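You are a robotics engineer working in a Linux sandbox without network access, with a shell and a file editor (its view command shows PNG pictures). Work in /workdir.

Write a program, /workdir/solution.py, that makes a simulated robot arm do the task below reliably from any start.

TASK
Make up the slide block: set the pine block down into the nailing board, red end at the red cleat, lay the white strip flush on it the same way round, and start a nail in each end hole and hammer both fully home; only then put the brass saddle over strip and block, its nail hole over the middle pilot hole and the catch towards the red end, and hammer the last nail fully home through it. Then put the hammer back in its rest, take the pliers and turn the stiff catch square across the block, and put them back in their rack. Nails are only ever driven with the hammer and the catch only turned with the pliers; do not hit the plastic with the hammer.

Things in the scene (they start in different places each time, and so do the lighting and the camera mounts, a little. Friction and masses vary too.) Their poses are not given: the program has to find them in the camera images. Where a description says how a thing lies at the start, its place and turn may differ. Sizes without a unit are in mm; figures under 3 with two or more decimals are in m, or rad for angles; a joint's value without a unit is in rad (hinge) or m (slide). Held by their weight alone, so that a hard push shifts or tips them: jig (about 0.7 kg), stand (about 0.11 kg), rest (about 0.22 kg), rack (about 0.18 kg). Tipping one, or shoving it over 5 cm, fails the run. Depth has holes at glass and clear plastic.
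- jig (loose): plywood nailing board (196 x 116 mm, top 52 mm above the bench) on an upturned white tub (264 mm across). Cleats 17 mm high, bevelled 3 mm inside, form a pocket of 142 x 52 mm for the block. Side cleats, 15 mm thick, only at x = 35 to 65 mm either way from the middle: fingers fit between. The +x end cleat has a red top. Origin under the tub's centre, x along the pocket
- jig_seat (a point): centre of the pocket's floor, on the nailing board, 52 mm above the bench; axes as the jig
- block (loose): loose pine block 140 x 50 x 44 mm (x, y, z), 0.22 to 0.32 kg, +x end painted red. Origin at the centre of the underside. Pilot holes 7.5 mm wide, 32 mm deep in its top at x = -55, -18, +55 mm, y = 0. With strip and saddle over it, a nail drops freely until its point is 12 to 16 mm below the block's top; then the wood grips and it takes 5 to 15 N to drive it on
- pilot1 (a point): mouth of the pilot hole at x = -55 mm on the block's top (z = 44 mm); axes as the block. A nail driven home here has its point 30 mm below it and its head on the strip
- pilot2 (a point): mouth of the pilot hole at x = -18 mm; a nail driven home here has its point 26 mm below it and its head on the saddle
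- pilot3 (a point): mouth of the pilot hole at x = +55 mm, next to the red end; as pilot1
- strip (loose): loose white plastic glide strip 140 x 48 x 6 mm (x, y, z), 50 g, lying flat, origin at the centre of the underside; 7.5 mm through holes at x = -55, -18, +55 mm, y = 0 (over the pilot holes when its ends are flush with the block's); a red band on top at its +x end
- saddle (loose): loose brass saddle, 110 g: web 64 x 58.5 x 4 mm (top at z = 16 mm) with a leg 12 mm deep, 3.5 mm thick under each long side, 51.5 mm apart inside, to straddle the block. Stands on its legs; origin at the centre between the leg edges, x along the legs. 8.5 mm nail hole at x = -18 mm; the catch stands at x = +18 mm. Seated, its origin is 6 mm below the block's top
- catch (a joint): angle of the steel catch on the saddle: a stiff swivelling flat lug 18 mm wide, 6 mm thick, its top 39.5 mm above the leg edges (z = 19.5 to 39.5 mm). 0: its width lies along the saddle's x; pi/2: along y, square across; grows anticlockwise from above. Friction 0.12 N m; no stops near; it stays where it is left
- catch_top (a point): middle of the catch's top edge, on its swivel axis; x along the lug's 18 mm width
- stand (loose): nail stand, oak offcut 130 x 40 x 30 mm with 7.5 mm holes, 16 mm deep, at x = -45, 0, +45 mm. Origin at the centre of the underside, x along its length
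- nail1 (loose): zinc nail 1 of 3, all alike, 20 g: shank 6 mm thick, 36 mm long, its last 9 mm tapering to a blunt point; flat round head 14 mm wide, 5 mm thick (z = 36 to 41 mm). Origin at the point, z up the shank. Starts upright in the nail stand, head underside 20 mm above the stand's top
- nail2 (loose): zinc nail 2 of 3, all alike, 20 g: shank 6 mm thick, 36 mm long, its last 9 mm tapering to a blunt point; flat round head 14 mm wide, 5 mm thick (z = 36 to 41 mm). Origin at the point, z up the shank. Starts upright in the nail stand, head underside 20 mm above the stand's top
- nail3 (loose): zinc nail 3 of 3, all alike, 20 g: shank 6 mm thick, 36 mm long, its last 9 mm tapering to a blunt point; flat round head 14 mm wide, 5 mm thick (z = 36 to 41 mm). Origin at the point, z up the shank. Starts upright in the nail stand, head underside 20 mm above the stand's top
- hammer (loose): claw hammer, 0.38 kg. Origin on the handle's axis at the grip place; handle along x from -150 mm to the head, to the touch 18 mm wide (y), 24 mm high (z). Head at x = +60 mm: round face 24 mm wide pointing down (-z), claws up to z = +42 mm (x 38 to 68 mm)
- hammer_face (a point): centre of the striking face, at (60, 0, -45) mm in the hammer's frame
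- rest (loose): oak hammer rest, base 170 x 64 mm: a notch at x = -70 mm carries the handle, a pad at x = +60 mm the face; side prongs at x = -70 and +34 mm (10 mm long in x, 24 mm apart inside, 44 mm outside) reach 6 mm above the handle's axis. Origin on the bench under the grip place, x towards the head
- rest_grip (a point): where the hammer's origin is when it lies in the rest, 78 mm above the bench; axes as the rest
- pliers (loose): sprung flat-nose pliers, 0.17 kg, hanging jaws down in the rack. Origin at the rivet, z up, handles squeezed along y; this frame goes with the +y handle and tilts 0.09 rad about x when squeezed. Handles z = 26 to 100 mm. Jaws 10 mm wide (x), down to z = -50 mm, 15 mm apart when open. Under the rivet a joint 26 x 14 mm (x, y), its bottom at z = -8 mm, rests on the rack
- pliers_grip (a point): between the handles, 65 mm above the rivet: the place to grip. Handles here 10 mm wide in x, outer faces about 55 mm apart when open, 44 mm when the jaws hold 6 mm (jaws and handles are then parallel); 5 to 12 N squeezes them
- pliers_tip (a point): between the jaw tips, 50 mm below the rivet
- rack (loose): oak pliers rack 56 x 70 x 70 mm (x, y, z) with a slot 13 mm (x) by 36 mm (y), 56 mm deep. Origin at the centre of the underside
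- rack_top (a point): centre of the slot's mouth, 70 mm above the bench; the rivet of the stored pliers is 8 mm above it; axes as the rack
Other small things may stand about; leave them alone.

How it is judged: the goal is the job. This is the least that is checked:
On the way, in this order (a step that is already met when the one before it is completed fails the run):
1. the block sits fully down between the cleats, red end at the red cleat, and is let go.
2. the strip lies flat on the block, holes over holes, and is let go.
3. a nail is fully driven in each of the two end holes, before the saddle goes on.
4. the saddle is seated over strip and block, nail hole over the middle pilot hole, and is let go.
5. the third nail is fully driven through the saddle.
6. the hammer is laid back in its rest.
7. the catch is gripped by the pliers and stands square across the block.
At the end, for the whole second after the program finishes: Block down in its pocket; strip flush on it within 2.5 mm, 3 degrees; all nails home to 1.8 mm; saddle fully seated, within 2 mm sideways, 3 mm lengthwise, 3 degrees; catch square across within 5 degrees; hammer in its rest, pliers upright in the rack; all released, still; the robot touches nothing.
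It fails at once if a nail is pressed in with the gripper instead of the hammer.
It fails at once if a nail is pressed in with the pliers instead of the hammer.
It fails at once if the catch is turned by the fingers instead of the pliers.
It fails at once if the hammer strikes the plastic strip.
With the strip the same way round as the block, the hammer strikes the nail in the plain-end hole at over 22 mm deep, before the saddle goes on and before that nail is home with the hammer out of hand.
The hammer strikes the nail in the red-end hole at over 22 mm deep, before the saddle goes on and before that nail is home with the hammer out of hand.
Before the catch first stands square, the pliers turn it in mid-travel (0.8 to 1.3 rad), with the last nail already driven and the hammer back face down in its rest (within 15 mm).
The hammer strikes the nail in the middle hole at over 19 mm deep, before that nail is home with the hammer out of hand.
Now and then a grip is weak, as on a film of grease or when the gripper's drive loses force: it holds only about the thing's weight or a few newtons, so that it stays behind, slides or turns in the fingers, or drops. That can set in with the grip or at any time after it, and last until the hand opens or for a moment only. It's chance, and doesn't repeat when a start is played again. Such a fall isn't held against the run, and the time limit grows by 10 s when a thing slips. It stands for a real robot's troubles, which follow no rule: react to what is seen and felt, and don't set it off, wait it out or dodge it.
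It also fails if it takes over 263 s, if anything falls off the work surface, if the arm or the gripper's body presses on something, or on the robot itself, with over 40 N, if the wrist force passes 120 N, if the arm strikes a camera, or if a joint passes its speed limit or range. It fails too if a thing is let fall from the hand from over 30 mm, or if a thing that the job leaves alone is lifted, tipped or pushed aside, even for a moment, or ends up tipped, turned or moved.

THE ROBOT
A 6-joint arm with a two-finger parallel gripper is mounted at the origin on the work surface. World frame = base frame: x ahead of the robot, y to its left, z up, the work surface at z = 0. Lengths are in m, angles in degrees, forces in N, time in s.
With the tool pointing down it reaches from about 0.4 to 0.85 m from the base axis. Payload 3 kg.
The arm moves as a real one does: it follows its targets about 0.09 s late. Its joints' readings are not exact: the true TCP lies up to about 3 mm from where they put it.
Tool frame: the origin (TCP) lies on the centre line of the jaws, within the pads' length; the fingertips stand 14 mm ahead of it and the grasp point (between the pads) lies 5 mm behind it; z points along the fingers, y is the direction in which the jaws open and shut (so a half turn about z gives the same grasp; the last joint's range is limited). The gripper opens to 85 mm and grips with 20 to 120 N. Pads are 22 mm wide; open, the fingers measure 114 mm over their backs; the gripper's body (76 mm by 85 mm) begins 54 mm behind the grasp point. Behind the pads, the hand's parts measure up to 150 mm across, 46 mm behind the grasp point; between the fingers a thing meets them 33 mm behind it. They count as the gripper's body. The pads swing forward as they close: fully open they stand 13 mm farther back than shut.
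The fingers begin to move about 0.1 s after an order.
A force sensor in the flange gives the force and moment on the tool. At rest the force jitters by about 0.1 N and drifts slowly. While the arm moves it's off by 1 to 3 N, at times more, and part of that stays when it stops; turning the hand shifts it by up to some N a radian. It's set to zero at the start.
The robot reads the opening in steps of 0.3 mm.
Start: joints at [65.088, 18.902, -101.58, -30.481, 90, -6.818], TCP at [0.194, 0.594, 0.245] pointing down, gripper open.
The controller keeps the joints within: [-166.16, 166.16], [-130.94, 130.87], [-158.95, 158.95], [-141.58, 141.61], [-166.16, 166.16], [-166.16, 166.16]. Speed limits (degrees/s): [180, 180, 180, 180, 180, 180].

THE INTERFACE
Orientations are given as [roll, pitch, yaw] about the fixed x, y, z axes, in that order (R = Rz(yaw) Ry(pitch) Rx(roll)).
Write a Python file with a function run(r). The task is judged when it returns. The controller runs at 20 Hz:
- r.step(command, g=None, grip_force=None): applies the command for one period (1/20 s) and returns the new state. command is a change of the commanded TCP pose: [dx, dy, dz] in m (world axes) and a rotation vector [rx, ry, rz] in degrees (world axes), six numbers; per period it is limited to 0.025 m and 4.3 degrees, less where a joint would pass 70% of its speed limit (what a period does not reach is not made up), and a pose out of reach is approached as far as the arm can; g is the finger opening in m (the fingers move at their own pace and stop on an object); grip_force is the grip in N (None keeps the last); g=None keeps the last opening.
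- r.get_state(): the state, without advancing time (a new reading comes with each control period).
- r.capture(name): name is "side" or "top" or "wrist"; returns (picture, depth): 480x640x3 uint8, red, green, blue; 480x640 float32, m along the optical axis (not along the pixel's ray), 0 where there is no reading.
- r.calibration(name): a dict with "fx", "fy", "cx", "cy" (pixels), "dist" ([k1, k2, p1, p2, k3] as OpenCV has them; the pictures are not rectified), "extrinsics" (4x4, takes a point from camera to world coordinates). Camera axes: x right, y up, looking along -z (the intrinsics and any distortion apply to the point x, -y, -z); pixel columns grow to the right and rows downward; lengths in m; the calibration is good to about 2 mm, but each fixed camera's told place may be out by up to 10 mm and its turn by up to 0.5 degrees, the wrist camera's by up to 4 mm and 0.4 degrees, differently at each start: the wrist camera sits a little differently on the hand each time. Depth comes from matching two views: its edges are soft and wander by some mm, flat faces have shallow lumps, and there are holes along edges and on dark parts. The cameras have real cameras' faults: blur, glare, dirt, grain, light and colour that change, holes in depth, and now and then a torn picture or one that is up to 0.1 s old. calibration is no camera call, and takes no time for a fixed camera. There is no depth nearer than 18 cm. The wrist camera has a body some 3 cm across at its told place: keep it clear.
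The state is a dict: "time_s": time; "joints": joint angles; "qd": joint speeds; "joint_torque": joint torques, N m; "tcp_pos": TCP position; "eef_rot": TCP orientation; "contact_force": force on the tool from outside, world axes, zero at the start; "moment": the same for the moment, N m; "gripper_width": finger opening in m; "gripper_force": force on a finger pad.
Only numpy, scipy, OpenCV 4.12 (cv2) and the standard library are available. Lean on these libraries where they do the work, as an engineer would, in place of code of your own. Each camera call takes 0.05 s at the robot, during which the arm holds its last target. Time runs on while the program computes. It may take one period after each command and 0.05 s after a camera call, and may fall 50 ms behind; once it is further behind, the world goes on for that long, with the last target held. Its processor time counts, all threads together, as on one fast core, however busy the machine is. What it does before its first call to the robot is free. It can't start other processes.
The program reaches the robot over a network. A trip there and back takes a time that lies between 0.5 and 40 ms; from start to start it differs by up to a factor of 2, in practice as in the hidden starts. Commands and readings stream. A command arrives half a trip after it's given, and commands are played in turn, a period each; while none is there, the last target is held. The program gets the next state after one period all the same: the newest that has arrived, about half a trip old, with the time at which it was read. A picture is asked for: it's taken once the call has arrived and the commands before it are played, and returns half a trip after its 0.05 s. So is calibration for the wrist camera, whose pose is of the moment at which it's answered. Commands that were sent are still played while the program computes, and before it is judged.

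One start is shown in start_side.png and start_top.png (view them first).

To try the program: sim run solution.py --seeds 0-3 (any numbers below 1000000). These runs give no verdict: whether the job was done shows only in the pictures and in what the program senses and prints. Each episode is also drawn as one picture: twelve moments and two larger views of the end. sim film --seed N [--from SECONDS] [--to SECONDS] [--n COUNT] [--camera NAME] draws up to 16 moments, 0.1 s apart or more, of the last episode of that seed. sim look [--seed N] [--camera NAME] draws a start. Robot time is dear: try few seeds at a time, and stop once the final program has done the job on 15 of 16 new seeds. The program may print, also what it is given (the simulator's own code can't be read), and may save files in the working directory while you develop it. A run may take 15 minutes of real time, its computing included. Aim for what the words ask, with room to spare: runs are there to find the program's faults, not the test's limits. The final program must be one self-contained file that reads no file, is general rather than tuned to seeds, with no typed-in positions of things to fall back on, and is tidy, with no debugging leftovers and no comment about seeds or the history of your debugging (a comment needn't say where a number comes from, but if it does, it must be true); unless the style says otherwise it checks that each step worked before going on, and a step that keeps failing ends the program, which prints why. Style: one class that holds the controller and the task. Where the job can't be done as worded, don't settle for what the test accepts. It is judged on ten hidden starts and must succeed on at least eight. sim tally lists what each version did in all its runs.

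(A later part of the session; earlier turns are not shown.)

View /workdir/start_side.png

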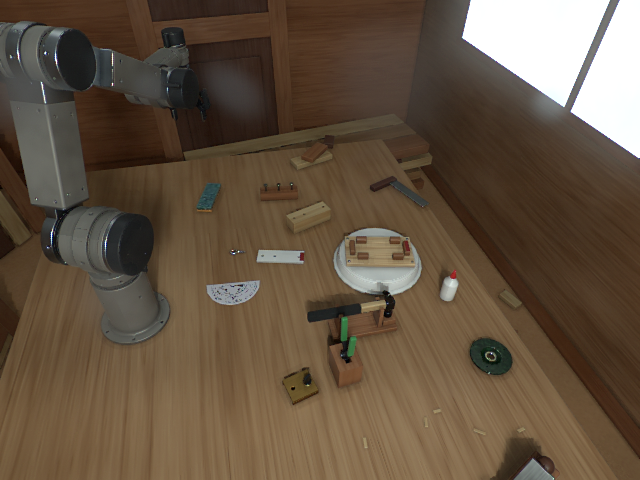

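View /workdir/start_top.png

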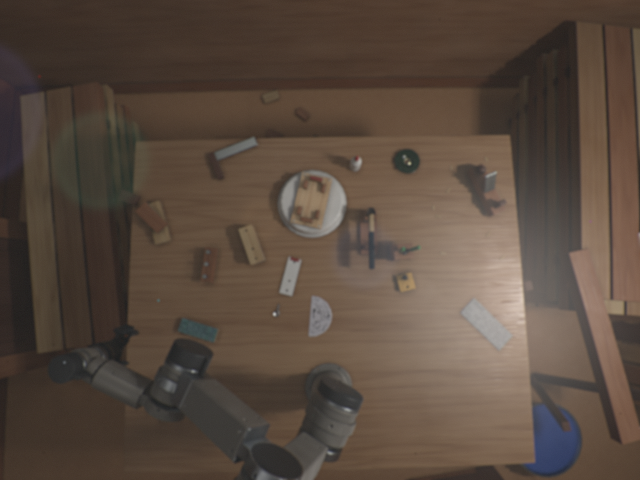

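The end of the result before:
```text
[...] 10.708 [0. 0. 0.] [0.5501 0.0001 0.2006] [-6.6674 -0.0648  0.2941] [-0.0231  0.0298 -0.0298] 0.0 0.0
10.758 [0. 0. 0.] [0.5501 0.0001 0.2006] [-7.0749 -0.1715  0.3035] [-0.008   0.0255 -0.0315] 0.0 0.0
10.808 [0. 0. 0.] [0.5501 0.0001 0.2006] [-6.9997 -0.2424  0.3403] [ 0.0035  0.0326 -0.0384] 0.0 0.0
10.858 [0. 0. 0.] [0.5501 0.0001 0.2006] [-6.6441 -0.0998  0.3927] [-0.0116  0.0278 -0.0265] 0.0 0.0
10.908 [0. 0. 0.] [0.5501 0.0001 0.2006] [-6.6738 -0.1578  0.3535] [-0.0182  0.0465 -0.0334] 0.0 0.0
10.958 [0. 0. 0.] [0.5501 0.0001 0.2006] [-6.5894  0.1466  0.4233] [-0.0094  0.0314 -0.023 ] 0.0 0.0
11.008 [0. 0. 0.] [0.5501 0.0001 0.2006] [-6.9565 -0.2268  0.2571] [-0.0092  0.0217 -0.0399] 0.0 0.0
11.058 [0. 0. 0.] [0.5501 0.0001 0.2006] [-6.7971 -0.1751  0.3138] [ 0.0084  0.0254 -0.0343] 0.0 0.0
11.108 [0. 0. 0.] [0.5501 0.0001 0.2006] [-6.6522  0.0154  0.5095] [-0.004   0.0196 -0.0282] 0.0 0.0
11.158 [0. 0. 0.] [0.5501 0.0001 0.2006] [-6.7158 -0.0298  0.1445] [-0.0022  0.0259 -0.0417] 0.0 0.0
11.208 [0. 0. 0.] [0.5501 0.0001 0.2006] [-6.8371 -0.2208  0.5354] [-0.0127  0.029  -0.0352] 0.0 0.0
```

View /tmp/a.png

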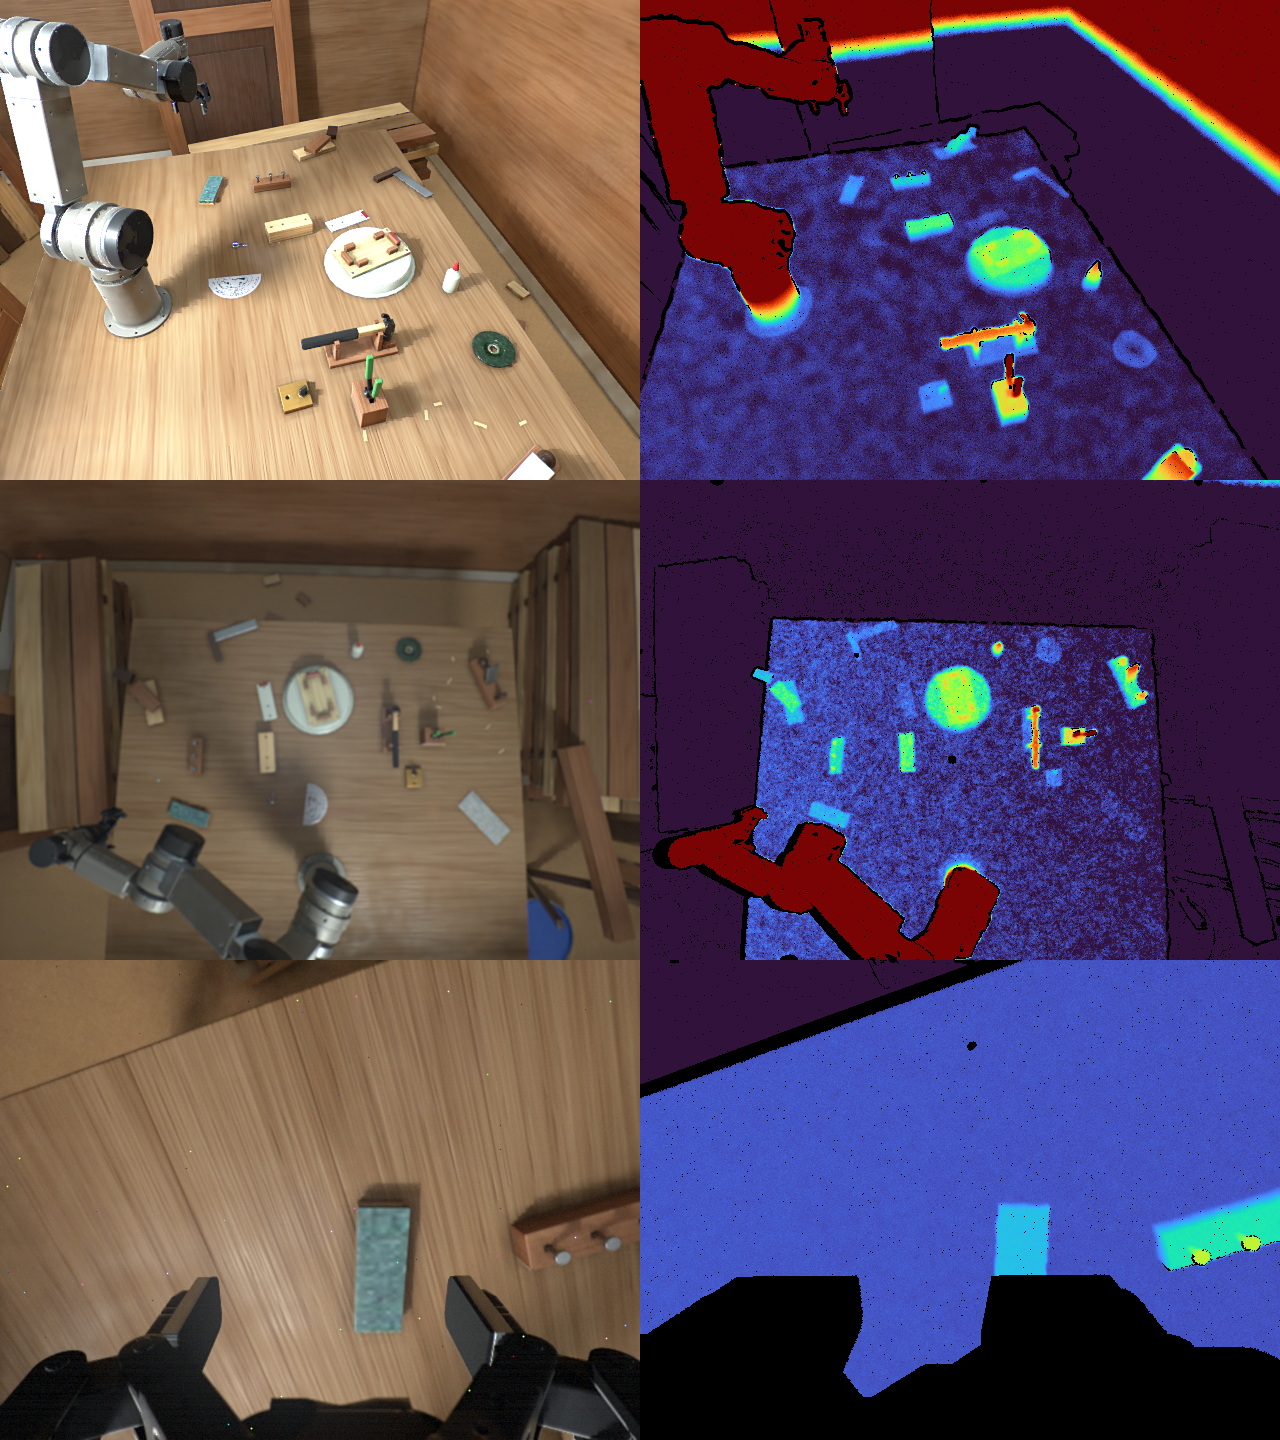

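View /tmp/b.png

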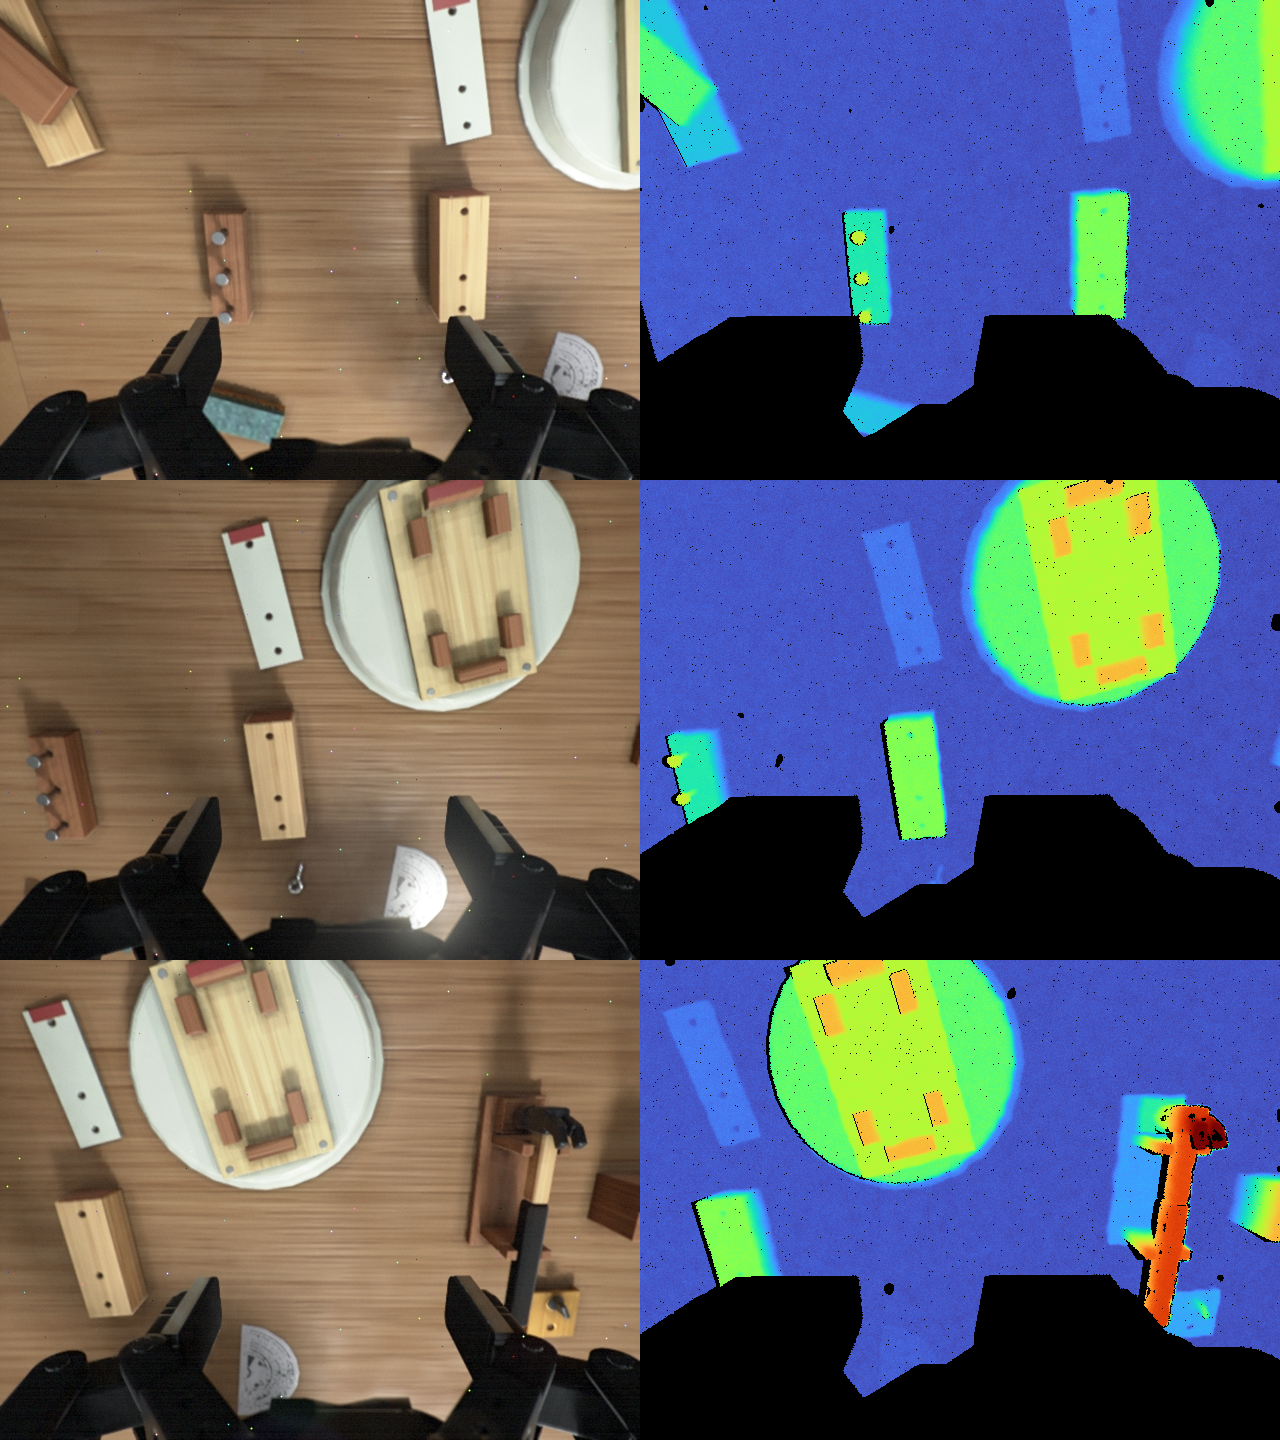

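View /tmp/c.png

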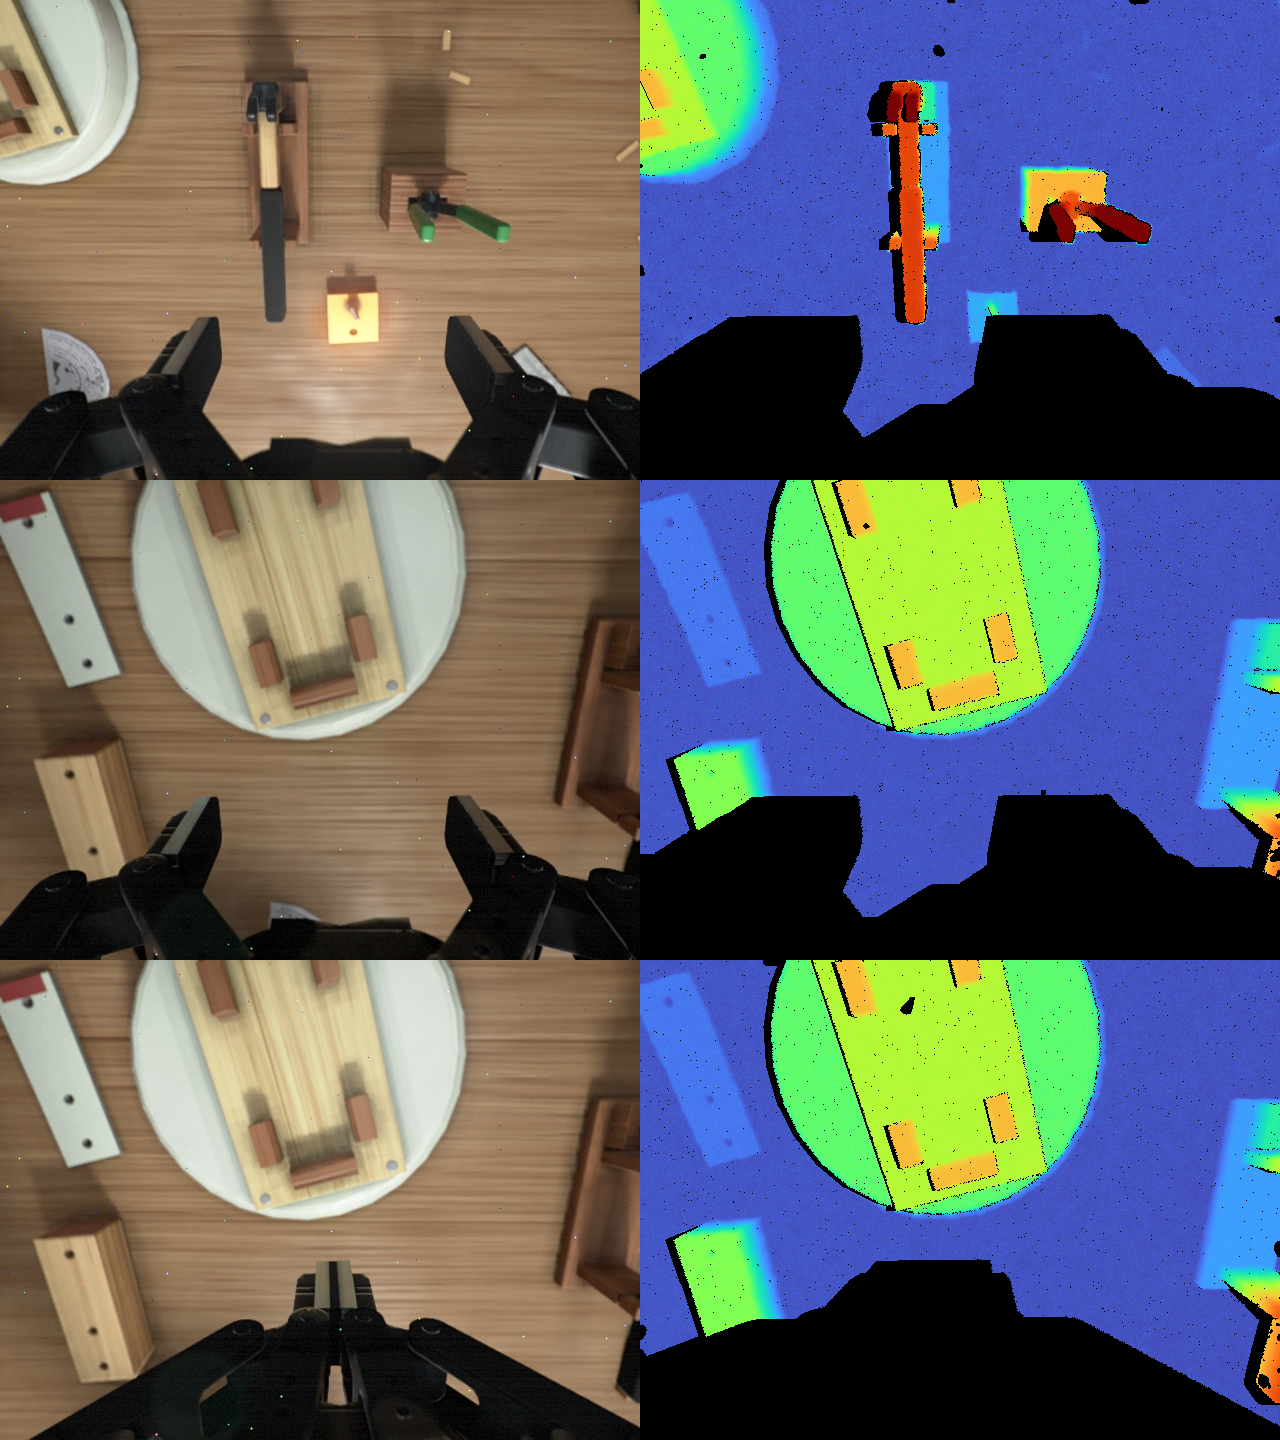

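```bash
cd /workdir; cat > dev/v2.py <<'E'
import pickle,glob,cv2,numpy as np
from scipy.spatial.transform import Rotation as Ro
np.set_printoptions(precision=4,suppress=True,linewidth=160)
D=pickle.load(open(glob.glob('data/probe1*')[0],'rb'))
res=0.0015
H=np.full((500,800),-1.0);C=np.zeros((500,800,3),np.uint8)
for n,im,d,c,s in D['shots'][3:7]:
    u,v=np.meshgrid(np.arange(640),np.arange(480))
    K=np.array([[c['fx'],0,c['cx']],[0,c['fy'],c['cy']],[0,0,1]])
    x=cv2.undistortPoints(np.stack([u,v],-1).reshape(-1,1,2).astype(np.float32),K,c['dist']).reshape(480,640,2)
    P=(np.stack([x[...,0]*d,-x[...,1]*d,-d],-1)@c['extrinsics'][:3,:3].T+c['extrinsics'][:3,3])[d>0];col=im[d>0]
    b=P[abs(P[:,2])<0.005]; A=np.c_[b[:,:2]-b[:,:2].mean(0),np.ones(len(b))]; w=np.linalg.lstsq(A,b[:,2],rcond=None)[0]; print(w,np.std(A@w-b[:,2]))
    i=((1.0-P[:,0])/res).astype(int);j=((0.6-P[:,1])/res).astype(int);ok=(i>=0)&(i<500)&(j>=0)&(j<800)
    i,j,z,col=i[ok],j[ok],P[ok,2],col[ok];o=np.argsort(z);i,j,z,col=i[o],j[o],z[o],col[o]
    m=z>H[i,j];H[i[m],j[m]]=z[m];C[i[m],j[m]]=col[m]
h=cv2.applyColorMap(np.clip((H+0.01)/0.13*255,0,255).astype(np.uint8),cv2.COLORMAP_TURBO)
cv2.imwrite('/tmp/a.png',np.vstack([C[...,::-1],h]))
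for name,z in dict(block=44,strip=6,stand=30,saddle=16,jig=52,ham=90,rack=70).items():
    m=(abs(H*1000-z-1)<3.5).astype(np.uint8);m=cv2.morphologyEx(m,cv2.MORPH_OPEN,np.ones((3,3)))
    for ct in cv2.findContours(m,cv2.RETR_EXTERNAL,cv2.CHAIN_APPROX_NONE)[0]:
        if cv2.contourArea(ct)>300:
            (a,b),(w,l),t=cv2.minAreaRect(ct);print(name,round(1-(b+.5)*res,4),round(0.6-(a+.5)*res,4),round(w*1.5),round(l*1.5),round(t,1))
E
python3 dev/v2.py
```

View /tmp/a.png

```text
[-0.0005  0.0028  0.0015] 0.0009349141980602932
[-0.0001  0.0021  0.0014] 0.0009126200377325595
[-0.0002  0.0014  0.0014] 0.0009320173660147894
[-0.0004  0.0003  0.0014] 0.0009074957388098456
block 0.4419 0.2102 144 54 85.2
block 0.6257 0.1126 170 54 75.0
block 0.661 -0.0576 163 54 74.0
strip 0.5528 0.1035 162 32 39.5
strip 0.6333 0.2201 148 54 77.1
stand 0.4255 0.4642 130 42 90.0
saddle 0.3565 -0.3203 62 45 90.0
saddle 0.5163 -0.2647 99 21 90.0
saddle 0.5335 -0.222 164 22 90.0
jig 0.6444 0.0275 199 124 74.6
ham 0.4848 -0.2438 189 21 90.0
rack 0.5057 -0.3885 57 70 90.0
```

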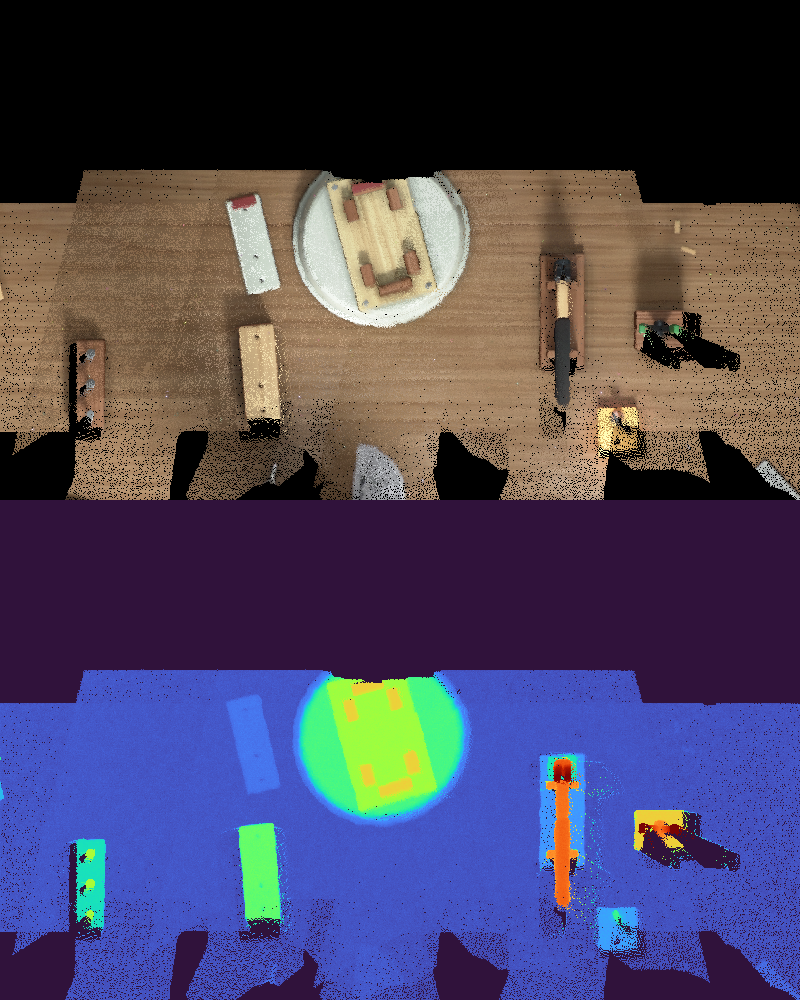

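```bash
cd /workdir; cat > dev/pb.py <<'E'
E
cat > dev/probe2.py <<'E'
import numpy as np, pickle, time, os
from scipy.spatial.transform import Rotation as Ro
def run(r):
    np.set_printoptions(precision=4,suppress=True)
    s=r.get_state()
    D={'shots':[],'log':[]}
    def shot(tag,n='wrist'):
        c=r.calibration(n); im,d=r.capture(n)
        D['shots'].append((tag,im,d,c,r.get_state()))
    p=np.array(s['tcp_pos']); R=Ro.from_euler('xyz',s['eef_rot'],degrees=True)
    tag=''
    def step(c,g=None,f=None):
        s=r.step(c,g,f); D['log'].append((tag,np.array(c),s)); return s
    def go(p1,yaw=0,v=0.4,g=None,pitch=0,w=6,roll=0):
        nonlocal p,R
        R1=Ro.from_euler('xyz',[180+roll,pitch,yaw],degrees=True)
        dp=np.array(p1)-p; dr=(R1*R.inv()).as_rotvec(degrees=True)
        n=int(max(np.linalg.norm(dp)/v*1.5,np.linalg.norm(dr)/80*1.5,0.3)*20)+1
        u=np.linspace(0,1,n+1); u=np.diff(3*u**2-2*u**3)
        for k in u: step(np.r_[dp*k,dr*k],g)
        for k in range(w): s=step(np.zeros(6),g)
        p=np.array(p1,float);R=R1
    shot('start')
    go([0.57,0.12,0.22],90)
    for y in (90,45,0,-45,-90):
        go([0.57,0.12,0.22],y); shot(f'yaw{y}')
    go([0.57,0.12,0.22],0); shot('yaw0b')
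    for pt in (-20,20):
        go([0.57,0.12,0.22],0,pitch=pt); shot(f'pitch{pt}')
    for n,x,y,z in (('strip',.633,.22,.006),('block',.442,.21,.044),('stand',.425,.464,.05),('jig',.644,.027,.06),('ham',.53,-.244,.10),('rack',.506,-.388,.17),('saddle',.36,-.32,.03)):
        go([p[0],p[1],max(p[2],.22)],w=0)
        go([x-.02,y,max(z+.15,.22)]); shot(n+'_hi')
        go([x-.02,y,z+.085]); shot(n); shot(n+'2')
    go([p[0],p[1],.2],w=0);go([0.42,-0.08,0.2],w=0)
    for z in (0.2,0.13,0.07):
        go([0.42,-0.08,z]); shot(f'z{z}')
    for g in (0.085,0.05,0.014,0.0):
        tag='open'
        go([0.42,-0.08,0.07],g=g,w=12); shot(f'g{g}')
        go([0.42,-0.08,0.02 if g<0.06 else 0.008],g=g,w=8)
        tag=f'touch{g}'
        f0=np.mean([step(np.zeros(6))['contact_force'] for i in range(4)],0)
        for i in range(100):
            s=step([0,0,-0.0003,0,0,0]); p[2]-=0.0003
            if s['contact_force'][2]-f0[2]>12: break
        for i in range(8): step(np.zeros(6))
        for i in range(10): step([0,0,0.0003,0,0,0]); p[2]+=0.0003
    pickle.dump(D,open(f'data/probe2.pkl','wb'))
E
time sim run dev/probe2.py --seeds 1
cat > dev/v3.py <<'E'
import pickle,glob,cv2,numpy as np
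np.set_printoptions(precision=4,suppress=True,linewidth=160)
D=pickle.load(open('data/probe2.pkl','rb'))
S={t:(im,d) for t,im,d,c,s in D['shots']}
def grid(ns,f,c=3):
    im=[S[n][0][...,::-1] for n in ns]
    while len(im)%c: im.append(im[0]*0)
    cv2.imwrite(f,np.vstack([np.hstack(im[i:i+c]) for i in range(0,len(im),c)]))
grid(['strip','block','stand','jig','ham','rack','saddle','g0.05','g0.014'],'/tmp/a.png')
last=None
for t,c,s in D['log']:
    if t.startswith('touch') and (abs(s['contact_force'][2])>1.2): print(t,round(s['time_s'],2),c[2],s['tcp_pos'],s['contact_force'],s['gripper_width'])
E
python3 dev/v3.py
```

View /tmp/a.png

```text
seed 1: stopped at 50.88 s: the program stopped with an error, or used up its computing time (50.88 s)
  peaks (forces smoothed over 0.04 s; joint_speed as a share of its limit): {'wrist_N': 43.46, 'joint_speed': 0.7}
  printed:
    Traceback (most recent call last):
      File "/workdir/dev/probe2.py", line 48, in run
        pickle.dump(D,open(f'data/probe2.pkl','wb'))
        ~~~~~~~~~~~^^^^^^^^^^^^^^^^^^^^^^^^^^^^^^^^^
    OSError: [Errno 27] File too large
seed 1 drawn, picture: /workdir/pics/film_2_1.png
1 run

real	1m42.586s
user	0m0.034s
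sys	0m0.021s
Traceback (most recent call last):
  File "/workdir/dev/v3.py", line 3, in <module>
    D=pickle.load(open('data/probe2.pkl','rb'))
_pickle.UnpicklingError: pickle data was truncated
```

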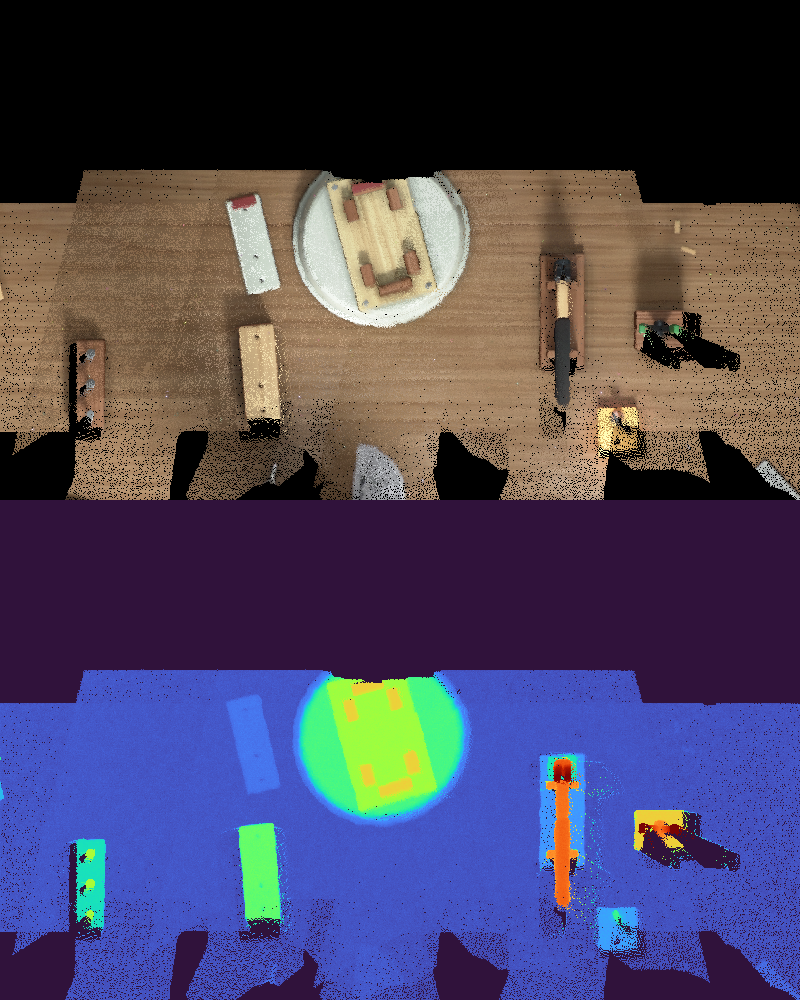

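```bash
cd /workdir; ls -l data; df -h /workdir /tmp; cat > dev/salv.py <<'E'
import pickle,io
f=open('data/probe2.pkl','rb')
u=pickle._Unpickler(f)
try: u.load()
except Exception as e: print(repr(e))
out=[]
def walk(o):
    if isinstance(o,tuple) and len(o)==5 and isinstance(o[0],str): out.append(o)
    elif isinstance(o,list):
        for x in o: walk(x)
walk(u.metastack);walk(u.stack)
print([o[0] for o in out])
pickle.dump({'shots':out,'log':[]},open('data/probe2s.pkl','wb'))
E
python3 dev/salv.py
```

```text
total 84564
-rw-r--r-- 1 agent agent 19482747 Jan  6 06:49 probe1_18192788.pkl
-rw-r--r-- 1 agent agent 67108864 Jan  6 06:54 probe2.pkl
Filesystem      Size  Used Avail Use% Mounted on
/dev/vda        252G  1.7G   80G   3% /
/dev/vda        252G  1.7G   80G   3% /
EOFError()
['start', 'yaw90', 'yaw45', 'yaw0', 'yaw-45', 'yaw-90', 'yaw0b', 'pitch-20', 'pitch20', 'strip_hi', 'strip', 'strip2', 'block_hi', 'block', 'block2', 'stand_hi', 'stand', 'stand2', 'jig_hi', 'jig', 'jig2', 'ham_hi', 'ham', 'ham2', 'rack_hi', 'rack', 'rack2', 'saddle_hi', 'saddle', 'saddle2', 'z0.2']
```

```bash
cd /workdir; rm data/probe2.pkl; cat > dev/v3.py <<'E'
import pickle,glob,cv2,numpy as np
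np.set_printoptions(precision=4,suppress=True,linewidth=160)
D=pickle.load(open('data/probe2s.pkl','rb'))
S={t:(im,d,c) for t,im,d,c,s in D['shots']}
for t,im,d,c,s in D['shots']: print(t,s['tcp_pos'],s['eef_rot'],s['joints'])
def hm(n):
    im,d,c=S[n]
    u,v=np.meshgrid(np.arange(640),np.arange(480))
    K=np.array([[c['fx'],0,c['cx']],[0,c['fy'],c['cy']],[0,0,1]])
    x=cv2.undistortPoints(np.stack([u,v],-1).reshape(-1,1,2).astype(np.float32),K,c['dist']).reshape(480,640,2)
    P=np.stack([x[...,0]*d,-x[...,1]*d,-d],-1)@c['extrinsics'][:3,:3].T+c['extrinsics'][:3,3]
    top=np.percentile(P[...,2][d>0],99.8)
    h=cv2.applyColorMap(np.clip((P[...,2]+0.005)/(top+.01)*255,0,255).astype(np.uint8),cv2.COLORMAP_TURBO); h[d==0]=0
    return h
def grid(im,f,c=3):
    while len(im)%c: im.append(im[0]*0)
    cv2.imwrite(f,np.vstack([np.hstack(im[i:i+c]) for i in range(0,len(im),c)]))
ns=['strip','block','stand','jig','ham','rack','saddle','yaw90','yaw-90']
grid([S[n][0][...,::-1] for n in ns],'/tmp/a.png')
grid([hm(n) for n in ns],'/tmp/b.png')
E
python3 dev/v3.py
```

View /tmp/a.png

View /tmp/b.png

```text
start [0.1941 0.5939 0.2447] [-179.9922    0.069    71.9044] [  65.085    18.9297 -101.6009  -30.4612   89.9995   -6.8195]
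yaw90 [0.57   0.1204 0.2206] [179.9912  -0.0742  90.0155] [   4.5816   15.3174 -112.0676  -37.3997   90.0732  -85.434 ]
yaw45 [0.5701 0.1204 0.2206] [-179.9566   -0.0555   45.0831] [   4.5809   15.3179 -112.0662  -37.398    90.0691  -40.5022]
yaw0 [0.5701 0.1204 0.2206] [-179.9255   -0.0097   -0.0042] [   4.5809   15.3182 -112.0658  -37.3996   90.0735    4.5851]
yaw-45 [0.5701 0.12   0.2206] [179.9981  -0.023  -45.0283] [   4.5811   15.319  -112.064   -37.3965   89.9812   49.6094]
yaw-90 [0.5701 0.1199 0.2205] [-179.9839   -0.0493  -90.0308] [   4.5817   15.3194 -112.0666  -37.3981   89.9495   94.6125]
yaw0b [0.5701 0.1199 0.2206] [179.9522  -0.0193  -0.0587] [   4.5816   15.318  -112.0654  -37.3988   89.9508    4.6402]
pitch-20 [0.5715 0.119  0.2208] [179.9764 -18.3566  -0.0183] [   5.0529   19.9757 -127.5399  -75.8033   88.3813    4.8145]
pitch20 [0.5704 0.1214 0.2193] [179.842   19.5484   0.0729] [  4.2466  22.1593 -88.9349  -1.5829  91.2378   3.9337]
strip_hi [0.6144 0.2193 0.2199] [-179.9401    0.0303   -0.0342] [ 13.0953  24.813  -98.1109 -32.908   90.0653  13.1295]
strip [0.6148 0.2203 0.0914] [-179.9737    0.0275    0.0198] [  13.1842   39.0895 -104.0741  -53.1428   90.0318   13.1644]
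strip2 [0.6146 0.2203 0.0913] [-179.9784    0.0327    0.0201] [  13.1865   39.0856 -104.1304  -53.1891   90.0285   13.1664]
block_hi [0.4231 0.2103 0.2192] [179.9184   0.1288   0.036 ] [  17.418    -0.6331 -131.1954  -40.415    89.9606   17.3819]
block [0.4237 0.2103 0.1303] [-179.9986   -0.135     0.0106] [  17.3936   15.2022 -138.4444  -63.7759   89.961    17.383 ]
block2 [0.4234 0.2102 0.1296] [179.9763  -0.0543   0.0107] [  17.3935   15.2835 -138.4534  -63.7817   89.9612   17.3827]
stand_hi [0.4061 0.464  0.2198] [179.96    -0.0167   0.0096] [  41.91     20.0095 -105.4844  -35.4795   89.9591   41.9004]
stand [0.4068 0.4646 0.1355] [179.9603  -0.0127   0.0091] [  41.91     29.6643 -110.4313  -50.0786   89.9619   41.9008]
stand2 [0.4065 0.4644 0.1353] [179.9586  -0.0106   0.0107] [  41.9121   29.6638 -110.4903  -50.1344   89.9622   41.9014]
jig_hi [0.625  0.0277 0.2198] [-179.9681    0.0348    0.0247] [  -4.2849   21.2192 -103.6516  -34.8337   90.0292   -4.3095]
jig [0.6258 0.0276 0.1455] [-179.967     0.0189    0.0214] [  -4.2911   29.39   -108.1747  -47.5434   90.0315   -4.3124]
jig2 [0.6255 0.0276 0.1453] [-179.9691    0.0271    0.025 ] [  -4.2881   29.3863 -108.237   -47.594    90.0287   -4.3131]
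ham_hi [ 0.5107 -0.2438  0.249 ] [-179.9617    0.0917   -0.0181] [ -33.0425   10.1805 -112.3711  -32.4538   89.9821  -33.0244]
ham [ 0.5116 -0.2445  0.1868] [179.8958  -0.0811  -0.0183] [ -33.0416   17.1338 -117.7459  -45.0046   89.9568  -33.0232]
ham2 [ 0.5113 -0.2443  0.1859] [179.9355  -0.0199  -0.0136] [ -33.0392   17.2033 -117.8063  -45.0614   89.9568  -33.0256]
rack_hi [ 0.4872 -0.3872  0.3199] [179.9614   0.0229   0.0497] [-45.308   13.6611 -93.7881 -17.4607  89.9566 -45.3577]
rack [ 0.4875 -0.3879  0.2556] [179.968    0.0298   0.0222] [ -45.3373   17.7956 -100.9948  -28.7922   89.9563  -45.3594]
rack2 [ 0.4873 -0.3878  0.2553] [179.9739   0.037    0.0203] [ -45.3377   17.7943 -101.0522  -28.839    89.9554  -45.358 ]
saddle_hi [ 0.3411 -0.3196  0.2188] [-179.9169    0.1178    0.0184] [ -52.2481   -1.398  -132.0404  -40.5047   89.9577  -52.2663]
saddle [ 0.3414 -0.3203  0.1162] [179.8463  -0.0624  -0.0076] [ -52.2731   17.8345 -140.01    -68.0042   89.9553  -52.2655]
saddle2 [ 0.3412 -0.3201  0.1156] [179.9028  -0.0201  -0.009 ] [ -52.2751   17.9093 -140.0086  -68.007    89.9564  -52.266 ]
z0.2 [ 0.421  -0.08    0.1997] [179.9173   0.075    0.0212] [ -20.6753   -5.0378 -140.2008  -45.122    89.8961  -20.6965]
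```

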